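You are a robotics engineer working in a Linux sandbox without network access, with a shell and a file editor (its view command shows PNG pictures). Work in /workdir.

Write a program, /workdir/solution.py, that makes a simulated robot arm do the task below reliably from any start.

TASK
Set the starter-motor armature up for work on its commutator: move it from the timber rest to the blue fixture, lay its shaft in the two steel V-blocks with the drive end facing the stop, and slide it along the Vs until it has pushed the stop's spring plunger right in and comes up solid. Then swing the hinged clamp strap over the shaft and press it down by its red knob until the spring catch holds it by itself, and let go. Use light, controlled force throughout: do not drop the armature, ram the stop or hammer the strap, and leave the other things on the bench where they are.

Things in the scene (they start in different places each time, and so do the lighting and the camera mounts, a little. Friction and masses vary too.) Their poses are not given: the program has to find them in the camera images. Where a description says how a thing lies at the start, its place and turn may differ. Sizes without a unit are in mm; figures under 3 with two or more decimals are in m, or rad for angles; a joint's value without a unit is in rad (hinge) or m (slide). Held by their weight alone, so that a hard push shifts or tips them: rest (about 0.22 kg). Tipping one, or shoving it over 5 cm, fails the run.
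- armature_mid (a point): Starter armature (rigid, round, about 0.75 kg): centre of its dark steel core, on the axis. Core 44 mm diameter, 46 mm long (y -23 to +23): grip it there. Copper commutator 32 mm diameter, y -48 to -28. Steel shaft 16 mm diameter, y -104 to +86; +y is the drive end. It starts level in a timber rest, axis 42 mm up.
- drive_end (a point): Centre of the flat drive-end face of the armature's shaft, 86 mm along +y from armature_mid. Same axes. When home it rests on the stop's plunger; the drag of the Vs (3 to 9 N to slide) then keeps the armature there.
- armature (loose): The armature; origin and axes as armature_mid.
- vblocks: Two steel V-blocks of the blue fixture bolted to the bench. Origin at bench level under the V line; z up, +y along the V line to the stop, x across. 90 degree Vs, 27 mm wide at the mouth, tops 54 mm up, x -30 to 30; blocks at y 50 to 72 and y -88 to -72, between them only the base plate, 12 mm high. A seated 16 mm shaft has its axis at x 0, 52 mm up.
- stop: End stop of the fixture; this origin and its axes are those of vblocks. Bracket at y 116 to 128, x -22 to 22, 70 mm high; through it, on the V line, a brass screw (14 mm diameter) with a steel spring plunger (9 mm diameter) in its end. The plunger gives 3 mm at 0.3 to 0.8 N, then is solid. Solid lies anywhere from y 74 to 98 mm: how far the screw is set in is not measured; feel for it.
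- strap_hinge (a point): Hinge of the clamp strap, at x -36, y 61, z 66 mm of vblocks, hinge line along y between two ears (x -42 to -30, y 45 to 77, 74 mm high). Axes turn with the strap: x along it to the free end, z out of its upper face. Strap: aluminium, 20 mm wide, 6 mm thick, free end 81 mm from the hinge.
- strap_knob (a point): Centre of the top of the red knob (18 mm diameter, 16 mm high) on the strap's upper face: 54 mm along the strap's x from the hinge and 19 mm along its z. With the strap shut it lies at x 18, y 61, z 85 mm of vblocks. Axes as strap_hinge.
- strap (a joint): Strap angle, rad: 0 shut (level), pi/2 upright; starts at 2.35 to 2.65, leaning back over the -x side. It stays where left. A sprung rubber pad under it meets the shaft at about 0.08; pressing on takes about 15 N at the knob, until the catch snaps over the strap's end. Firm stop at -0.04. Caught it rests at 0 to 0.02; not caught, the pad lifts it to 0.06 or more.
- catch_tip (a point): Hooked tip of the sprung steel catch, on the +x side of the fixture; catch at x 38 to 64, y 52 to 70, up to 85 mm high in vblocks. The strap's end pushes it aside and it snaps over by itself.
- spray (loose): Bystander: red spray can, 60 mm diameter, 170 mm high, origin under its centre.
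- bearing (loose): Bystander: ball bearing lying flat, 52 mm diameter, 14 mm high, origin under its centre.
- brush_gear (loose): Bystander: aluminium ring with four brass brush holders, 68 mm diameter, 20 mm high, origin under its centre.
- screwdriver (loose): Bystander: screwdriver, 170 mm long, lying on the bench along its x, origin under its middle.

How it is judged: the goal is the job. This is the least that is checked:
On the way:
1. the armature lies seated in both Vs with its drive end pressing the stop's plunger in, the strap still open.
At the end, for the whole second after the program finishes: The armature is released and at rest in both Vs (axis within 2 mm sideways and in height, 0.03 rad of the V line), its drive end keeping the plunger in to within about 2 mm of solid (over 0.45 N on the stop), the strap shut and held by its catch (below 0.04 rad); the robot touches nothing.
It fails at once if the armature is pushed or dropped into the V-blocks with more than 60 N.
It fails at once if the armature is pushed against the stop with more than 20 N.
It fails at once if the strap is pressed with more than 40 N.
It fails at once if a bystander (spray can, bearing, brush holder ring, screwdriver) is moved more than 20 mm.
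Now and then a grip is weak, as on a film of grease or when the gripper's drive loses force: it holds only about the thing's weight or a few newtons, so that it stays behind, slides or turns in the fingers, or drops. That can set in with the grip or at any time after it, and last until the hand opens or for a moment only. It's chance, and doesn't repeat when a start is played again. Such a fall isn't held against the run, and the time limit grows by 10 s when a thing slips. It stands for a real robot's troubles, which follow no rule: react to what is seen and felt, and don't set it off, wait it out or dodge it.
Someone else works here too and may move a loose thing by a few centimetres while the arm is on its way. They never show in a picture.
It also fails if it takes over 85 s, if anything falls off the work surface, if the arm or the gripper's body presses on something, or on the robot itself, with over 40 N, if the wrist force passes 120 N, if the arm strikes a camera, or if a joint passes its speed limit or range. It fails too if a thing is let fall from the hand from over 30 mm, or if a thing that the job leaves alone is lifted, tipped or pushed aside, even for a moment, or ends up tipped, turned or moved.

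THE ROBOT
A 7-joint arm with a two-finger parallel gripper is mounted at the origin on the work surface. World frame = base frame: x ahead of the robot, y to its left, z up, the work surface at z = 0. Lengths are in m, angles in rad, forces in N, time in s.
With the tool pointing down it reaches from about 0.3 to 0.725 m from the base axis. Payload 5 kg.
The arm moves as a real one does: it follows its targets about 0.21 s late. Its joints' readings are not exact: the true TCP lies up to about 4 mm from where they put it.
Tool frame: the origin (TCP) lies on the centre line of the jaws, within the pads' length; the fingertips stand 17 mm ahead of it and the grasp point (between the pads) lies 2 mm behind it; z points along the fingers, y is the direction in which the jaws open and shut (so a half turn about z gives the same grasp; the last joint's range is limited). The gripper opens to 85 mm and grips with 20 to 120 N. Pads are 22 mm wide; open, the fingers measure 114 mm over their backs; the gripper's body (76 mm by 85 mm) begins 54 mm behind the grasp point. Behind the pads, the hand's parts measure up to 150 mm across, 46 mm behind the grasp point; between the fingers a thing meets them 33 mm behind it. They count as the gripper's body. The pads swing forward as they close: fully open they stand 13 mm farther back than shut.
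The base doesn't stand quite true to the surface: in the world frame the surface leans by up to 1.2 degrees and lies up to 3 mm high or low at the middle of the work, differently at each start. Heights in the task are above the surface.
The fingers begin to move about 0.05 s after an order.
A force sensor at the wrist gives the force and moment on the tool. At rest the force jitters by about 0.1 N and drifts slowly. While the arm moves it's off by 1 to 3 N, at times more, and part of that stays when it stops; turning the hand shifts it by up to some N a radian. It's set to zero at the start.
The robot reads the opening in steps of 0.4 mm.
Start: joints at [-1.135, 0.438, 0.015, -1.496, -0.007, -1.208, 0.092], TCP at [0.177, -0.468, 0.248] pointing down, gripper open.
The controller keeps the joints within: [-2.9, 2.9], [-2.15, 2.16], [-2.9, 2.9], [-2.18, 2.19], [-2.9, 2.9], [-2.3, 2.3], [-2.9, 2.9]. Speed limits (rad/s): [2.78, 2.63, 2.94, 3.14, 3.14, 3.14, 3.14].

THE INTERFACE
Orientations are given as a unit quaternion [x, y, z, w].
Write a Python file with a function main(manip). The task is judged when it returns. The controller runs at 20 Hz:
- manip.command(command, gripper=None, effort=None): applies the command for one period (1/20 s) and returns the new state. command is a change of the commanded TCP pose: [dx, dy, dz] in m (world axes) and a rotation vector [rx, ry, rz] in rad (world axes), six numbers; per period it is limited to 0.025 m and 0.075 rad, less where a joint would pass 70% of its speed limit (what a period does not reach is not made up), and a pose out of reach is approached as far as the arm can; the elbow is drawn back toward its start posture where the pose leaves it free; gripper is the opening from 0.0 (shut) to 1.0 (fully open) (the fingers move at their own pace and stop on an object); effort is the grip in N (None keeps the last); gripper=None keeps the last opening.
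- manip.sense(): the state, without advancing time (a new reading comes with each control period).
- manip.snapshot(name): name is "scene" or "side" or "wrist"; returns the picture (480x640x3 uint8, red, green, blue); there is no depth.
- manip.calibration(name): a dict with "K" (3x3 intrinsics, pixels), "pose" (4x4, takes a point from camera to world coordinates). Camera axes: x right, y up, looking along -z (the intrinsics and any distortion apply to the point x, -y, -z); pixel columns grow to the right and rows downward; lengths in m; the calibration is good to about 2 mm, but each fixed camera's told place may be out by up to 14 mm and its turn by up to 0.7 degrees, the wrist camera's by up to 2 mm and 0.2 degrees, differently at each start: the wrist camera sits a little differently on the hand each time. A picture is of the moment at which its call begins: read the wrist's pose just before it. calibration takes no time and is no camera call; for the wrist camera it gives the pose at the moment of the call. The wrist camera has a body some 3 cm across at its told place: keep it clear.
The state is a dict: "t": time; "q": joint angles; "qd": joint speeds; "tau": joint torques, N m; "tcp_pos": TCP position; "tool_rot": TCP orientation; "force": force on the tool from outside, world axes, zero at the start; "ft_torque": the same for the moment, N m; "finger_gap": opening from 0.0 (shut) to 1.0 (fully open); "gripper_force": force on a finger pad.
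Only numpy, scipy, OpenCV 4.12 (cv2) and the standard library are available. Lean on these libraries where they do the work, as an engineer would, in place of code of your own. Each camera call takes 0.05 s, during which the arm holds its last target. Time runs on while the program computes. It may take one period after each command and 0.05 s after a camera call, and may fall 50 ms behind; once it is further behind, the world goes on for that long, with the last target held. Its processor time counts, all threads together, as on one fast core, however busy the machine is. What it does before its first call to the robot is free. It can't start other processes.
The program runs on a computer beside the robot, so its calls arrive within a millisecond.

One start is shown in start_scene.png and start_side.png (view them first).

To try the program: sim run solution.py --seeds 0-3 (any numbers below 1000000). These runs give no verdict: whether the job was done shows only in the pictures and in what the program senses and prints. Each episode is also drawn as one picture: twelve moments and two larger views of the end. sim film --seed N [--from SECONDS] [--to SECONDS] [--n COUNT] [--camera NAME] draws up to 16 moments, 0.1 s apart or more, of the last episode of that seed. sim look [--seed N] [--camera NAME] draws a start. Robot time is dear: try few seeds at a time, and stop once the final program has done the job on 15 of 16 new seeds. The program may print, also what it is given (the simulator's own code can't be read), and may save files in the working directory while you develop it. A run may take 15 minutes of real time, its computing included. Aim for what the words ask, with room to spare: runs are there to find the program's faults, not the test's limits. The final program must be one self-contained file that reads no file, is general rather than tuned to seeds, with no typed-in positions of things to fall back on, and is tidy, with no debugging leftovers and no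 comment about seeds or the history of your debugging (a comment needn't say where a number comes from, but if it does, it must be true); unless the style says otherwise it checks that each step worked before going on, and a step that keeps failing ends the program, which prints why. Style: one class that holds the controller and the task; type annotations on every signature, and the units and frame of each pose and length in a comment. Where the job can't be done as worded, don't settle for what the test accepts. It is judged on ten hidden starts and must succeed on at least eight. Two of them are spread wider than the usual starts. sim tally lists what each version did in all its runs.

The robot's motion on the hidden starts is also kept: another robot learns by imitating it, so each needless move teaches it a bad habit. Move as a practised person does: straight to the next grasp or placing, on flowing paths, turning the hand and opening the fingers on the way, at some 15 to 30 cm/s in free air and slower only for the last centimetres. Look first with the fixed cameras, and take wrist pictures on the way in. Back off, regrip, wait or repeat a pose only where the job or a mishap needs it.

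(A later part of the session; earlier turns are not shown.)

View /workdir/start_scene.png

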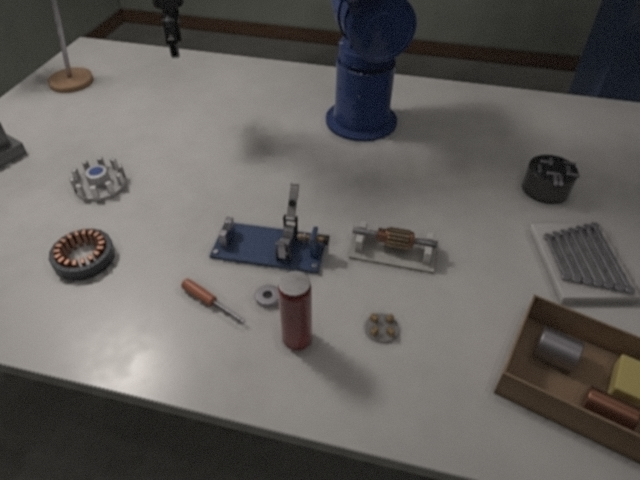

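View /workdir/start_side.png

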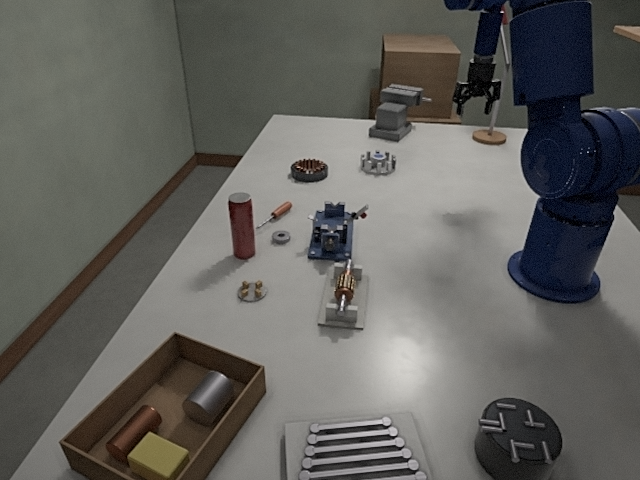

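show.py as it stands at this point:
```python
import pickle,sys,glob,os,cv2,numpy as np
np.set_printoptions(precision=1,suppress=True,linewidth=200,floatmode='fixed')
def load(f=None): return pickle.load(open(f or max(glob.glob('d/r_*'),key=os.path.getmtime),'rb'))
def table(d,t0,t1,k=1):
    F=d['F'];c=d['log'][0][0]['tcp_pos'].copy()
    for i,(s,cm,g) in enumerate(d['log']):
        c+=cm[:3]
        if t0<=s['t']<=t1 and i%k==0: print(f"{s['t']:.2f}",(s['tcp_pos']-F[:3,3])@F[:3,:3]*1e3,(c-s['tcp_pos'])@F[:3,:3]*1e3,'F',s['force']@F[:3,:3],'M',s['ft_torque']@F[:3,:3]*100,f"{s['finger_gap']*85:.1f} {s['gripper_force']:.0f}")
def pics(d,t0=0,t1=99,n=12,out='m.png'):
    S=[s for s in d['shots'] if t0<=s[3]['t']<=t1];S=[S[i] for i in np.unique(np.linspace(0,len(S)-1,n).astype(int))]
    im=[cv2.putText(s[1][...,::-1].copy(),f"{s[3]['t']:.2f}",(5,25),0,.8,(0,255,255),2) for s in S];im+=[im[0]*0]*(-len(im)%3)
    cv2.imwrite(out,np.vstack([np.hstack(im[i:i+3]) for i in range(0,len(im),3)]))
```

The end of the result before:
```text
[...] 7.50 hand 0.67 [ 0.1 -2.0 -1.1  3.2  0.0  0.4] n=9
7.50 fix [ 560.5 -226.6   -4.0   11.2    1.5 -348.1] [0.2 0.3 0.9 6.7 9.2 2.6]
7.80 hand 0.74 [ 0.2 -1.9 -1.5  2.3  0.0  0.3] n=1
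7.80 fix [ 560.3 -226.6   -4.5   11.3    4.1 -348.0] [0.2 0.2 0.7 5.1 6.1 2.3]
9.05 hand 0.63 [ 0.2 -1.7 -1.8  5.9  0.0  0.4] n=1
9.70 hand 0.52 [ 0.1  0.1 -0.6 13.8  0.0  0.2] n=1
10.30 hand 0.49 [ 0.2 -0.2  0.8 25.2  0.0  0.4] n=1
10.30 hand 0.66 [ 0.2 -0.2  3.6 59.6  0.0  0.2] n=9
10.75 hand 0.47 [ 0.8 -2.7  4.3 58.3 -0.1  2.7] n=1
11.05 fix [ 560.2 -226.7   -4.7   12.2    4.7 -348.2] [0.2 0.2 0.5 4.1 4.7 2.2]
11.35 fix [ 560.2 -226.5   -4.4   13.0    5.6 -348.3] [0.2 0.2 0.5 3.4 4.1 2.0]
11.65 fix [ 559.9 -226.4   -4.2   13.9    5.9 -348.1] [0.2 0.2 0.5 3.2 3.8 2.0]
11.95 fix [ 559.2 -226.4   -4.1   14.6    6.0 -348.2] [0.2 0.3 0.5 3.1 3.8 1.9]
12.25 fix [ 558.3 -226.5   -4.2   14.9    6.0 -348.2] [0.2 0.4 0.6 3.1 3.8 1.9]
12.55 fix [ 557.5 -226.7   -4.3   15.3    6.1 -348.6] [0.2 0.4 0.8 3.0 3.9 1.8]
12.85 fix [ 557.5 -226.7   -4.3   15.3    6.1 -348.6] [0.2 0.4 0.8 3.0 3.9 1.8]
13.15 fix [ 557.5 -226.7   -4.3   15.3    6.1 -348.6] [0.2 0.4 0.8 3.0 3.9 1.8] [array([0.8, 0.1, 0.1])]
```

```bash
cd /workdir; cp $(ls -t d/r_* | head -1) d/k0.pkl; python3 -c "
from show import *
d=load();table(d,4.3,5.4);print();table(d,5.4,8,4);print();table(d,8,11,1);print();table(d,13,15.3,2);table(d,15.3,19.2,1);pics(d,4.7,25,12)"
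```

View /workdir/m.png

```text
4.30 [-127.5  363.9   46.5] [-0.2 -1.6 -9.5] F [ 0.5 -0.0  0.1] M [ 0.1  1.5 -0.2] 67.9 0
4.35 [-127.4  363.2   43.7] [-0.3 -0.9 -6.6] F [ 0.4 -0.2 -0.7] M [0.7 1.1 1.0] 67.9 0
4.40 [-127.2  362.5   41.6] [-0.5 -0.3 -4.6] F [-0.2  0.1 -0.3] M [ 0.6  0.3 -0.7] 67.9 0
4.45 [-127.0  362.0   40.3] [-0.7  0.3 -3.3] F [ 0.4  0.4 -0.5] M [-1.0 -0.5  0.1] 67.9 0
4.50 [-126.8  361.5   39.5] [-0.9  0.8 -2.5] F [ 0.4  0.1 -0.3] M [-0.8 -0.5  2.0] 67.9 0
4.55 [-126.8  361.1   39.1] [-0.9  1.1 -2.0] F [ 0.6  0.2 -0.2] M [-1.4 -1.2  0.1] 62.0 0
4.60 [-127.3  361.1   38.6] [-0.4  1.1 -1.6] F [ 0.4  0.3 -0.1] M [ 1.8  0.4 -0.2] 55.0 0
4.65 [-127.7  361.1   38.3] [ 0.0  1.2 -1.2] F [ 0.4  0.2 -0.1] M [ 1.6 -0.7  2.5] 48.0 0
4.70 [-127.9  361.0   38.0] [ 0.2  1.2 -0.9] F [4.6 1.4 2.8] M [ 21.7 -78.6  -1.6] 45.3 2
4.75 [-127.5  361.2   37.9] [-0.2  1.0 -0.8] F [ 3.4  4.1 17.4] M [ 71.2 -63.8  -0.1] 43.3 15
4.80 [-127.5  361.2   38.0] [-0.2  1.0 -1.0] F [ 2.7  3.1 17.4] M [ 51.0 -50.0  -0.5] 42.5 43
4.90 [-127.6  361.2   38.2] [-0.2  1.1  0.6] F [8.0 5.6 4.7] M [  96.1 -142.3    2.7] 42.5 45
4.95 [-127.5  361.2   38.2] [-0.2  1.1  6.8] F [6.7 3.5 5.6] M [  60.1 -119.2   -1.1] 42.5 45
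5.00 [-127.6  361.3   38.2] [-0.2  1.2 11.3] F [ 5.6  0.4 -1.7] M [  5.5 -96.8   1.1] 42.5 46
5.05 [-127.7  361.3   38.3] [-0.1  1.2 17.0] F [ 3.6 -1.4 -4.7] M [-26.3 -59.6   1.6] 42.5 46
5.10 [-129.0  360.8   38.6] [ 1.1  1.9 24.2] F [ 1.5  1.0 -9.5] M [ 19.3 -26.3   3.6] 42.5 47
5.20 [-131.5  359.6   44.5] [ 3.3  4.9 38.7] F [ 0.1 -1.0 -9.8] M [0.2 5.4 1.1] 42.5 47
5.25 [-131.1  360.1   50.7] [ 2.7  5.7 45.4] F [ 0.8 -1.0 -9.5] M [ 4.8 -2.0  0.8] 42.5 47
5.30 [-130.6  360.5   59.6] [ 2.1  6.2 50.1] F [ 0.8 -0.6 -9.6] M [-0.6  3.7  0.0] 42.5 47
5.35 [-129.8  361.2   70.5] [ 1.1  6.1 52.4] F [ 0.4 -0.0 -8.1] M [ 4.6  0.3 -2.1] 42.5 47
5.40 [-128.9  362.0   82.7] [ 0.2  5.4 51.5] F [-0.7  0.6 -9.4] M [ 4.5 -1.3  1.7] 42.5 47

5.40 [-128.9  362.0   82.7] [ 0.2  5.4 51.5] F [-0.7  0.6 -9.4] M [ 4.5 -1.3  1.7] 42.5 47
5.65 [-126.4  363.2  136.3] [  2.2 -10.0  22.8] F [-0.1 -0.1 -6.3] M [ 2.9  1.1 -0.1] 42.5 47
5.90 [-121.0  349.4  158.2] [ 14.6 -52.4   3.5] F [ 0.5  2.5 -6.2] M [43.6  5.8  1.0] 42.5 47
6.15 [-102.8  283.0  162.6] [ 16.7 -50.4   0.2] F [-0.1 -0.1 -7.0] M [ 2.4 -3.4 -1.7] 42.5 47
6.40 [-82.5 219.8 164.0] [ 15.6 -47.6  -0.3] F [ 0.5 -1.0 -8.5] M [-7.9 -3.5 -1.4] 42.5 47
6.60 [-68.3 169.3 165.3] [ 18.9 -52.4  -0.7] F [ 0.3 -0.4 -8.1] M [ 9.2 -4.0  0.2] 42.5 47
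6.85 [-45.5 106.7 170.2] [ 16.5 -56.3  -3.9] F [ 2.3  1.2 -6.3] M [17.4 -6.7  1.0] 42.5 47
7.10 [-25.3  40.4 170.9] [ 19.1 -49.4  -9.1] F [ 0.1  0.5 -6.7] M [ 3.4 12.5 -1.6] 42.5 47
7.35 [ -5.7 -10.2 161.5] [  6.3 -13.6 -28.4] F [ 2.3 -1.6 -5.9] M [-16.6 -12.0   0.2] 42.5 47
7.60 [  2.7 -21.3 122.8] [ -0.8  -2.8 -41.2] F [ 1.2  0.0 -8.5] M [ 2.1 -8.6  0.6] 42.5 47
7.80 [  2.3 -23.3  87.9] [  0.2   0.0 -24.0] F [ 0.7  0.7 -8.2] M [ 7.7 -1.9 -0.7] 42.5 47

8.00 [  2.0 -26.9  68.2] [  0.6   3.6 -12.1] F [ 0.3 -0.9 -8.0] M [-1.4 -1.2  1.4] 42.5 47
8.05 [  2.2 -27.1  65.3] [ 0.4  3.9 -9.6] F [ 0.5 -0.4 -8.3] M [-1.2 -2.5 -0.5] 42.5 47
8.10 [  2.4 -26.6  62.9] [ 0.1  3.3 -7.5] F [ 0.8 -0.3 -7.6] M [ 1.1 -2.8 -0.2] 42.5 47
8.15 [  2.7 -25.6  60.8] [-0.1  2.3 -5.9] F [ 0.4 -0.6 -8.0] M [ 4.5 -1.5  1.1] 42.5 47
8.20 [  2.8 -24.6  59.2] [-0.2  1.3 -4.6] F [ 0.4  0.1 -7.8] M [ 7.6 -2.9  0.8] 42.5 47
8.25 [  2.9 -24.0  58.0] [-0.3  0.7 -3.8] F [ 0.9 -0.1 -7.8] M [ 6.4 -2.2  0.2] 42.5 47
8.30 [  3.0 -23.7  57.1] [-0.4  0.4 -3.4] F [ 0.9 -0.0 -7.7] M [ 5.9 -2.0 -0.3] 42.5 47
8.35 [  3.0 -23.7  56.5] [-0.4  0.4 -3.2] F [ 0.6 -0.5 -7.4] M [ 4.3 -2.6 -1.0] 42.5 47
8.40 [  3.0 -23.8  56.0] [-0.4  0.5 -3.1] F [ 0.7 -0.3 -7.4] M [ 3.1 -3.0 -1.8] 42.5 47
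8.45 [  3.0 -23.9  55.5] [-0.4  0.6 -3.0] F [ 0.5 -0.3 -7.4] M [ 4.5 -2.6 -0.5] 42.5 47
8.50 [  3.0 -24.0  55.0] [-0.4  0.7 -2.9] F [ 0.8 -0.2 -7.6] M [ 3.4 -2.5  0.2] 42.5 47
8.55 [  3.0 -23.9  54.5] [-0.4  0.6 -2.7] F [ 0.8 -0.3 -7.7] M [4.2 0.5 0.3] 42.5 47
8.60 [  2.9 -23.8  53.9] [-0.3  0.5 -2.6] F [ 0.8 -0.3 -7.7] M [ 3.7 -1.4 -0.3] 42.5 47
8.65 [  2.9 -23.7  53.4] [-0.3  0.4 -2.4] F [ 0.9 -0.6 -7.9] M [ 4.0 -1.6 -0.5] 42.5 47
8.70 [  2.9 -23.6  52.8] [-0.3  0.3 -2.3] F [ 0.8 -0.3 -7.5] M [ 4.4 -3.4 -0.6] 42.5 47
8.75 [  2.8 -23.6  52.4] [-0.2  0.3 -2.2] F [ 0.9 -0.0 -7.6] M [ 3.4 -2.1 -0.1] 42.5 47
8.80 [  2.8 -23.6  51.9] [-0.2  0.3 -2.2] F [ 0.9 -0.1 -7.7] M [ 4.2 -0.9 -0.1] 42.5 47
8.85 [  2.8 -23.6  51.5] [-0.2  0.3 -2.2] F [ 0.6 -0.1 -7.8] M [ 3.8 -3.1  2.5] 42.5 47
8.90 [  2.8 -23.6  51.1] [-0.2  0.3 -2.1] F [ 0.7 -0.2 -7.7] M [ 3.4 -1.1  0.9] 42.5 47
8.95 [  2.8 -23.6  50.7] [-0.2  0.3 -2.1] F [ 0.5 -0.4 -7.3] M [ 7.0 -2.6 -0.3] 42.5 47
9.00 [  2.8 -23.7  50.4] [-0.2  0.3 -2.3] F [-1.3  1.3  4.9] M [31.9 27.7 -4.8] 42.5 48
9.05 [  2.9 -23.7  50.3] [-0.3  0.7 -2.0] F [-3.6  2.1 10.1] M [44.5 65.1 -8.5] 42.5 48
9.15 [  2.9 -23.7  50.3] [-0.4  1.1 -1.8] F [-7.3  2.0 12.8] M [ 38.4 133.1  -5.7] 42.5 49
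9.20 [  2.9 -23.7  50.2] [-0.5  1.4 -1.5] F [-3.7  2.3 17.2] M [44.4 66.4 -7.2] 42.5 49
9.25 [  2.9 -23.7  50.2] [-0.6  1.8 -1.3] F [-6.4  2.3 22.1] M [ 42.1 110.3  -6.6] 42.5 49
9.30 [  2.9 -23.7  50.2] [-0.7  2.1 -1.0] F [-5.1  2.3 24.3] M [42.5 84.2 -3.0] 42.5 50
9.35 [  2.8 -23.7  50.1] [-0.7  2.5 -0.8] F [-5.1  1.6 24.3] M [ 29.8  85.1 -10.2] 42.5 50
9.40 [  2.7 -23.7  50.0] [-0.7  2.8 -0.5] F [-3.6  0.6 23.4] M [ 16.1  58.0 -17.3] 42.5 50
9.45 [  2.7 -23.7  50.0] [-0.8  3.2 -0.2] F [-5.1  0.8 29.8] M [ 15.8  88.6 -16.0] 42.5 50
9.50 [  2.7 -23.7  49.9] [-0.9  3.5  0.0] F [-4.9  1.3 34.2] M [ 23.4  81.1 -10.8] 42.5 50
9.55 [  2.7 -23.7  49.9] [-0.9  3.9  0.2] F [-4.5  0.9 36.2] M [14.1 76.3 -9.1] 42.5 51
9.60 [  2.7 -23.7  49.9] [-1.0  4.2  0.4] F [-3.7  0.6 38.9] M [ 8.5 62.5 -6.2] 42.5 51
9.65 [  2.7 -23.7  49.8] [-1.1  4.6  0.7] F [-2.8  0.2 41.2] M [ 5.8 44.8 -1.3] 42.5 51
9.70 [  2.7 -23.7  49.8] [-1.1  4.9  0.9] F [-2.2 -0.1 43.6] M [-4.0 32.9  0.7] 42.5 51
9.80 [  2.6 -23.7  49.8] [-1.1  5.3  1.1] F [-1.3 -0.6 47.6] M [-18.3  14.3   2.8] 42.5 52
9.85 [  2.6 -23.7  49.8] [-1.1  5.6  1.3] F [-1.0 -0.8 49.3] M [-20.6   9.3   9.1] 42.5 52
9.90 [  2.6 -23.7  49.8] [-1.2  6.0  1.5] F [-0.9 -1.0 50.7] M [-23.9   4.8  10.6] 42.5 52
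9.95 [  2.6 -23.7  49.8] [-1.2  6.3  1.8] F [-0.7 -1.3 52.4] M [-28.5   3.3  13.0] 42.5 52
10.00 [  2.6 -23.6  49.8] [-1.2  6.6  1.9] F [ 0.4 -2.7 46.4] M [-53.1 -13.1  17.0] 42.5 52
10.05 [  2.6 -23.6  49.9] [-1.1  7.0  2.1] F [ 1.7 -5.1 38.1] M [-91.3 -35.9  16.6] 42.5 51
10.10 [  2.6 -23.6  49.9] [-1.1  7.3  2.2] F [ 3.3 -6.3 36.6] M [-108.5  -61.6   19.5] 42.5 51
10.15 [  2.6 -23.6  49.9] [-1.1  7.5  2.4] F [ 4.6 -7.4 32.4] M [-127.4  -83.7   23.4] 42.5 51
10.20 [  2.6 -23.6  49.9] [-1.0  7.7  2.6] F [ 5.7 -8.9 28.6] M [-151.1 -102.7   26.0] 42.5 50
10.25 [  2.6 -23.6  50.0] [-0.9  7.9  2.8] F [  6.4 -10.1  26.1] M [-170.2 -119.9   27.8] 42.5 50
10.30 [  2.6 -23.6  50.0] [-0.8  7.9  2.9] F [  6.8 -11.3  23.6] M [-190.6 -121.7   28.5] 42.5 50
10.40 [  2.6 -23.5  50.0] [-0.8  7.3  2.9] F [  6.4 -13.2  19.8] M [-223.7 -117.3   28.9] 42.5 49
10.45 [  2.6 -23.5  50.0] [-0.7  7.3  3.1] F [  6.1 -13.7  18.9] M [-230.3 -109.8   26.9] 42.5 49
10.50 [  2.6 -23.5  50.0] [-0.7  7.3  3.3] F [  5.6 -14.3  18.3] M [-240.7  -99.7   24.5] 42.5 49
10.55 [  2.6 -23.5  50.0] [-0.6  7.3  3.5] F [  4.6 -15.0  17.4] M [-253.4  -81.5   21.4] 42.5 49
10.60 [  2.6 -23.5  50.0] [-0.6  7.3  3.5] F [  3.7 -15.7  16.5] M [-264.5  -62.5   19.9] 42.5 49
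10.65 [  2.2 -22.6  49.6] [-0.2  6.4  3.9] F [ 1.4 -0.8  1.1] M [-3.8 -5.5 -0.0] 48.4 0
10.70 [  1.8 -21.4  49.1] [0.2 5.2 4.4] F [1.3 0.1 0.7] M [ 1.7 -3.2  1.3] 55.8 0
10.75 [  1.6 -20.4  48.8] [0.4 4.1 4.7] F [ 0.7 -0.1  0.1] M [ 2.7 -2.7  0.9] 62.8 0
10.85 [  2.3 -19.5  50.0] [-0.3  3.3  5.2] F [ 0.6 -0.6 -0.3] M [-0.9 -3.3 -0.2] 67.9 0
10.90 [  2.8 -19.2  51.2] [-0.9  3.1 10.2] F [ 1.8 -0.3 -0.3] M [-0.7 -7.4  0.4] 67.9 0
10.95 [  2.3 -18.9  52.8] [-0.4  2.8 13.2] F [ 1.2 -0.3 -0.5] M [-1.1 -3.7  1.1] 67.9 0
11.00 [  1.4 -18.5  55.1] [ 0.4  2.6 16.8] F [ 1.0 -0.1 -0.7] M [ 0.6 -3.8  0.2] 67.9 0

13.00 [-122.4   62.5  132.7] [ -4.2  -1.5 -37.1] F [-0.6 -1.6  0.7] M [-4.8  5.1  0.7] 0.0 0
13.10 [-122.0   66.7  119.2] [ -4.3  -5.6 -31.0] F [-0.6  0.7 -0.3] M [-1.0  1.3 -1.7] 0.0 0
13.25 [-123.5   65.4  100.1] [ -2.7  -4.4 -18.4] F [-0.6 -0.1 -0.3] M [-2.0  1.8  0.3] 0.0 0
13.35 [-125.1   62.3   91.0] [ -1.0  -1.3 -10.5] F [-0.3 -0.5 -0.1] M [-3.2  2.2  1.2] 0.0 0
13.45 [-125.6   61.0   85.6] [-0.5  0.1 -5.0] F [-1.0 -0.0  0.4] M [-2.7  1.8  1.1] 0.0 0
13.55 [-126.1   60.3   83.0] [ 1.5  0.7 -1.8] F [-0.8 -0.3  0.1] M [-1.5  2.3  1.3] 0.0 0
13.65 [-127.9   60.3   81.6] [7.7 0.7 3.4] F [-1.5 -0.6 -0.4] M [-2.7  6.2 -0.7] 0.0 0
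13.75 [-123.6   60.7   82.9] [ 8.5  0.3 10.5] F [-0.5 -0.0 -0.2] M [-0.2 -1.9  0.6] 0.0 0
13.85 [-118.6   60.8   87.8] [10.0  0.2 14.4] F [-1.3 -0.6  0.1] M [-1.5  4.5  1.4] 0.0 0
13.95 [-113.5   60.9   94.1] [11.7  0.1 16.7] F [-3.9 -0.7 -0.2] M [-1.7 44.3  1.4] 0.0 1
14.05 [-108.6   61.0  101.0] [13.3 -0.0 18.6] F [-5.7  0.2  1.2] M [ 3.9 73.0  1.8] -0.0 2
14.15 [-102.1   61.2  108.7] [14.6 -0.2 18.7] F [-3.0  0.0 -1.0] M [-8.9 34.4  0.0] 0.0 1
14.25 [-95.6  61.4 117.0] [17.4 -0.4 16.0] F [-6.9 -2.0  1.9] M [-29.5 116.9  -2.9] 0.0 3
14.35 [-86.6  61.7 126.5] [18.7 -0.7 10.1] F [-4.4 -2.3  1.2] M [-37.8  66.9  -2.8] 0.0 2
14.45 [-75.7  62.2 134.6] [18.4 -1.2  4.9] F [-2.2 -0.4 -1.1] M [-5.5 28.4  0.7] 0.0 1
14.55 [-66.0  62.4 139.1] [19.6 -1.4  1.8] F [-1.9 -0.2 -0.8] M [-2.0 29.1 -0.1] 0.0 1
14.65 [-56.2  62.0 141.4] [20.7 -1.0 -1.3] F [-2.6  0.3  0.9] M [18.5 31.7  2.3] -0.0 1
14.75 [-45.7  61.1 142.4] [20.8 -0.1 -5.1] F [-2.2  0.1  0.4] M [14.1 29.6  2.8] -0.0 1
14.85 [-34.9  61.2 141.7] [19.9 -0.2 -8.8] F [-2.5 -0.8 -0.4] M [-8.1 26.3 -0.5] 0.0 0
14.95 [-24.4  61.4 139.1] [ 18.5  -0.4 -11.6] F [-2.1 -1.1  0.1] M [-8.2 22.4  0.8] 0.0 0
15.05 [-14.7  61.5 134.8] [ 14.6  -0.5 -12.1] F [-1.9 -0.9  0.8] M [-2.5 20.7  0.4] 0.0 0
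15.15 [ -6.7  61.3 129.7] [ 10.2  -0.3 -10.4] F [-1.8  0.4  0.7] M [6.4 8.5 0.9] -0.0 0
15.25 [ -1.1  61.5 124.4] [ 6.6 -0.5 -7.1] F [-0.4 -0.2  0.7] M [-5.5 -2.5 -0.4] 0.0 0
15.30 [  0.7  61.5 122.2] [ 4.7 -0.5 -4.9] F [-0.7 -0.5  0.4] M [-2.6 -2.1  0.9] 0.0 0
15.35 [  2.1  61.4 120.4] [ 3.5 -0.4 -3.6] F [-0.4 -0.4 -0.1] M [ 2.2  1.5 -0.6] -0.0 0
15.40 [  3.2  61.4 119.2] [ 2.7 -0.4 -2.9] F [-0.9 -0.4  0.2] M [-2.4  5.0  0.7] 0.0 0
15.45 [  4.0  61.5 118.4] [ 2.1 -0.5 -2.5] F [-0.8 -0.2  0.2] M [-2.9  5.2 -0.2] 0.0 0
15.50 [  4.8  61.5 118.0] [ 1.5 -0.5 -2.6] F [-0.8 -0.6  0.3] M [-2.6  3.6  0.6] 0.0 0
15.55 [  5.4  61.6 117.7] [ 1.0 -0.6 -2.7] F [-0.9 -0.8 -0.0] M [-4.9  3.8  2.3] 0.0 0
15.60 [  6.0  61.6 117.4] [ 0.6 -0.6 -2.9] F [-0.6 -0.7  0.3] M [-3.3  5.1  1.3] 0.0 0
15.65 [  6.5  61.7 117.0] [ 0.4 -0.7 -2.9] F [-0.5 -0.7  0.1] M [-2.8  3.8  0.3] 0.0 0
15.70 [  6.8  61.4 116.5] [ 0.3 -0.4 -2.9] F [-0.7 -0.0  0.3] M [2.7 2.1 0.1] 0.0 0
15.75 [  7.0  60.3 116.0] [ 0.3  0.7 -2.9] F [-0.3 -0.3  0.2] M [0.6 1.8 0.5] 0.0 0
15.80 [  7.1  59.1 115.5] [ 0.4  1.9 -2.8] F [-0.8 -0.1  0.1] M [-1.4  2.8  0.4] 0.0 0
15.85 [  7.0  58.5 115.0] [ 0.7  2.5 -2.7] F [-0.7 -0.5  0.2] M [-5.3  2.3  1.7] 0.0 0
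15.90 [  6.8  58.5 114.4] [ 1.1  2.5 -2.6] F [-0.7 -0.4  0.1] M [-3.9  1.7 -0.1] 0.0 0
15.95 [  6.7  58.8 113.9] [ 1.4  2.2 -2.5] F [-0.8 -0.3  0.1] M [-4.8  0.8  2.3] 0.0 0
16.00 [  6.7  59.3 113.4] [ 1.6  1.7 -2.4] F [-0.8 -0.5  0.4] M [-4.2  2.6  0.8] 0.0 0
16.05 [  6.7  59.8 112.9] [ 1.8  1.2 -2.4] F [-0.7 -0.7  0.2] M [-3.9  1.4  1.2] 0.0 0
16.10 [  6.7  60.2 112.4] [ 2.0  0.8 -2.3] F [-0.6 -0.3  0.3] M [-4.0  1.7  0.3] 0.0 0
16.15 [  6.8  60.5 111.9] [ 2.1  0.5 -2.3] F [-0.6 -0.4  0.1] M [-3.6  0.6  0.5] 0.0 0
16.20 [  6.9  60.5 111.5] [ 2.2  0.5 -2.3] F [-1.2 -0.7 -0.0] M [-3.9  6.3  0.3] 0.0 0
16.25 [  7.6  60.6 111.0] [ 1.7  0.4 -2.3] F [-1.4 -0.5  1.2] M [-3.5 20.6  1.0] 0.0 1
16.30 [  7.8  60.5 110.6] [ 1.7  0.5 -2.4] F [-3.3  0.4  6.4] M [16.6 46.3  1.7] -0.0 3
16.35 [  7.9  60.5 110.3] [ 1.8  0.5 -2.5] F [-3.6  0.9  7.8] M [28.1 47.8  2.2] -0.0 4
16.40 [  8.1  60.5 110.0] [ 1.7  0.5 -2.6] F [-4.8  0.6  9.1] M [24.2 66.7  1.9] -0.0 5
16.45 [  8.3  60.5 109.6] [ 1.6  0.5 -2.6] F [-7.2  0.2 10.5] M [ 12.8 114.7   3.0] -0.0 6
16.50 [  8.5  60.5 109.2] [ 1.5  0.5 -2.6] F [-7.2  1.0 13.3] M [ 25.0 115.6   0.7] -0.0 7
16.55 [  8.7  60.5 108.9] [ 1.4  0.5 -2.6] F [-8.0  1.2 15.2] M [ 28.7 128.2   1.9] -0.0 8
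16.60 [  8.8  60.5 108.6] [ 1.3  0.5 -2.7] F [-9.1  1.4 19.0] M [ 35.3 150.7   2.7] -0.0 10
16.65 [  8.9  60.5 108.4] [ 1.1  0.5 -2.7] F [-9.2  1.5 18.4] M [ 35.2 154.8   1.8] -0.0 9
16.70 [  9.1  60.5 108.0] [ 0.8  0.5 -2.6] F [-6.6  0.4  8.8] M [ 12.9 106.1   1.5] -0.0 5
16.75 [  9.4  60.5 107.4] [ 0.7  0.5 -2.4] F [-3.9 -0.0  4.7] M [ 4.3 55.9 -1.0] -0.0 2
16.80 [  9.5  60.5 106.9] [ 0.7  0.5 -2.3] F [-2.1  0.6  8.7] M [14.9 21.0  2.7] -0.0 4
16.85 [  9.7  60.5 106.5] [ 0.7  0.5 -2.3] F [-2.3  0.4  9.0] M [12.0 26.6  1.2] -0.0 5
16.90 [  9.8  60.5 106.3] [ 0.8  0.5 -2.5] F [-2.9  0.5  9.2] M [14.6 40.5  1.4] -0.0 5
16.95 [  9.9  60.5 106.1] [ 0.8  0.5 -2.7] F [-3.4  0.3  9.2] M [14.8 47.7  1.5] -0.0 5
17.00 [ 10.1  60.5 105.7] [ 0.8  0.5 -2.7] F [-3.4  0.3  9.2] M [14.6 46.8  2.1] -0.0 5
17.05 [ 10.2  60.5 105.3] [ 0.8  0.5 -2.7] F [-2.9  0.2  8.9] M [13.0 41.3  0.8] -0.0 4
17.10 [ 10.4  60.5 104.9] [ 0.8  0.5 -2.7] F [-2.7  0.4  8.2] M [10.6 36.7  0.9] -0.0 4
17.15 [ 10.6  60.5 104.5] [ 0.8  0.5 -2.7] F [-2.6  0.2  7.7] M [ 9.8 29.3  0.6] -0.0 4
17.20 [ 10.7  60.5 104.0] [ 0.8  0.5 -2.6] F [-1.9 -0.0  6.4] M [ 7.1 22.2  1.5] -0.0 3
17.25 [ 10.9  60.5 103.6] [ 0.8  0.5 -2.6] F [-2.6  0.2  8.5] M [12.0 30.3  0.6] -0.0 4
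17.30 [ 11.1  60.5 103.2] [ 0.9  0.5 -2.7] F [-3.0  0.3  8.8] M [13.8 38.2 -0.2] -0.0 4
17.35 [ 11.2  60.5 102.9] [ 0.9  0.5 -2.7] F [-3.1  0.3  9.0] M [13.3 42.6  1.2] -0.0 5
17.40 [ 11.4  60.5 102.5] [ 0.9  0.5 -2.7] F [-3.4  0.3  9.6] M [14.1 46.3  0.7] -0.0 5
17.45 [ 11.5  60.5 102.1] [ 0.9  0.5 -2.7] F [-3.6  0.3  9.9] M [14.8 51.7  0.3] -0.0 5
17.50 [ 11.7  60.5 101.7] [ 0.9  0.5 -2.7] F [-3.8  0.4 10.4] M [14.4 56.2  1.8] -0.0 5
17.55 [ 11.8  60.5 101.4] [ 0.9  0.5 -2.7] F [-3.9  0.5 10.5] M [15.4 58.2  1.3] -0.0 5
17.60 [ 11.9  60.5 101.1] [ 0.9  0.5 -2.8] F [-7.4  1.2 20.2] M [ 29.6 121.3   2.4] -0.0 10
17.65 [ 12.0  60.5 100.9] [ 0.8  0.5 -2.9] F [-11.9   1.5  26.0] M [ 37.2 208.3   0.5] -0.0 13
17.70 [ 12.1  60.5 100.8] [ 0.7  0.5 -2.4] F [-14.4   1.8  30.7] M [ 42.0 255.8   1.6] -0.0 15
17.75 [ 12.1  60.5 100.7] [ 0.7  0.6 -1.9] F [-15.9   2.2  33.6] M [ 52.0 283.6   1.6] -0.0 17
17.80 [ 12.2  60.5 100.7] [ 0.7  0.6 -1.5] F [-17.5   2.2  34.2] M [ 47.9 312.0   1.9] -0.0 17
17.85 [ 12.2  60.5 100.7] [ 0.7  0.5 -1.1] F [-18.2   1.9  32.6] M [ 43.1 328.2   1.3] -0.0 16
17.90 [ 12.2  60.5 100.8] [ 0.7  0.5 -0.7] F [-18.4   1.6  30.4] M [ 36.2 332.9   2.4] -0.0 15
17.95 [ 12.2  60.5 100.8] [ 0.6  0.5 -0.4] F [-18.8   1.3  28.2] M [ 28.6 341.8   0.7] -0.0 14
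18.00 [ 12.2  60.5 100.9] [ 0.6  0.5 -0.1] F [-19.2   1.0  26.1] M [ 23.4 349.5   1.3] -0.0 13
18.05 [ 12.2  60.5 100.9] [0.6 0.5 0.3] F [-19.7   0.6  24.1] M [ 18.4 362.0   0.7] -0.0 12
18.10 [ 12.3  60.5 101.0] [0.5 0.5 0.6] F [-14.7   0.2  21.0] M [ 10.1 272.8   1.6] -0.0 10
18.15 [ 12.7  60.5 101.2] [0.2 0.5 0.8] F [-10.3  -0.2  13.4] M [  4.3 177.1   0.4] -0.0 7
18.20 [ 13.1  60.5 101.5] [-0.3  0.5  0.9] F [-6.1 -1.1  6.9] M [ -9.0 104.2  -0.4] -0.0 4
18.25 [ 13.4  60.6 101.7] [-0.6  0.5  1.1] F [-6.3 -1.4  6.6] M [-14.3 102.9  -0.1] -0.0 3
18.30 [ 13.6  60.6 101.9] [-0.8  0.4  1.3] F [-5.5 -1.0  6.6] M [-15.0  98.9  -0.1] -0.0 3
18.35 [ 13.8  60.6 102.0] [-1.0  0.4  1.6] F [-5.8 -1.1  6.4] M [-13.9 104.5   0.7] -0.0 3
18.40 [ 14.0  60.6 102.2] [-1.1  0.4  1.8] F [-5.8 -1.0  6.3] M [-14.4  96.0   0.5] -0.0 3
18.45 [ 14.2  60.7 102.3] [-1.3  0.3  2.1] F [-5.5 -1.2  6.1] M [-14.3  90.5   0.9] -0.0 3
18.50 [ 14.4  60.7 102.5] [-1.6  0.3  2.3] F [-5.3 -1.3  5.9] M [-16.9  92.0  -0.8] -0.0 3
18.55 [ 14.6  60.8 102.7] [-1.8  0.2  2.5] F [-5.4 -1.2  6.0] M [-17.4  88.8   0.0] -0.0 3
18.60 [ 14.8  60.8 102.9] [-2.0  0.2  2.8] F [-5.4 -1.2  5.7] M [-17.4  84.3  -0.1] -0.0 3
18.65 [ 15.0  60.8 103.0] [-2.2  0.2  3.0] F [-4.2 -1.0  5.1] M [-17.6  76.7  -0.3] -0.0 3
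18.70 [ 14.9  60.8 103.2] [-2.0  0.2  3.2] F [-3.2 -0.8  5.6] M [-9.1 50.2 -0.1] -0.0 3
18.75 [ 14.8  60.9 103.4] [-2.0  0.2  3.4] F [-3.5 -1.2  5.3] M [-16.5  53.8   0.1] -0.0 3
18.80 [ 14.7  60.8 103.6] [-1.9  0.2  3.6] F [-3.5 -0.9  4.9] M [-15.6  51.8   1.9] -0.0 3
18.85 [ 14.7  60.8 103.8] [-1.9  0.2  3.9] F [-2.7 -0.9  4.6] M [-13.1  34.8  -0.1] -0.0 2
18.90 [ 14.5  60.9 103.9] [-1.7  0.1  4.1] F [-0.4 -0.5  0.2] M [-2.8 -3.4  0.5] 0.0 0
18.95 [ 13.9  60.9 104.0] [-1.0  0.1  4.4] F [-0.8 -0.2 -0.2] M [-1.6  1.4  1.3] 0.0 0
19.00 [ 13.3  61.0 104.1] [-0.4  0.0  4.7] F [-0.8 -0.8 -0.1] M [-4.1  3.0  0.5] 0.0 0
19.05 [ 12.8  61.0 104.2] [0.0 0.1 5.0] F [-0.7 -0.6  0.0] M [-2.4 -0.6  1.1] 0.0 0
19.10 [ 12.5  60.9 104.5] [0.3 0.1 5.2] F [-0.7 -0.5 -0.2] M [-3.2  1.3  0.4] 0.0 0
19.15 [ 12.4  60.9 105.1] [0.4 0.2 4.9] F [-0.8 -0.7 -0.1] M [-3.4  2.2  1.2] 0.0 0
19.20 [ 12.5  60.8 106.2] [0.3 0.2 5.6] F [-1.0 -0.6  0.2] M [-1.3  2.3  0.8] 0.0 0
```

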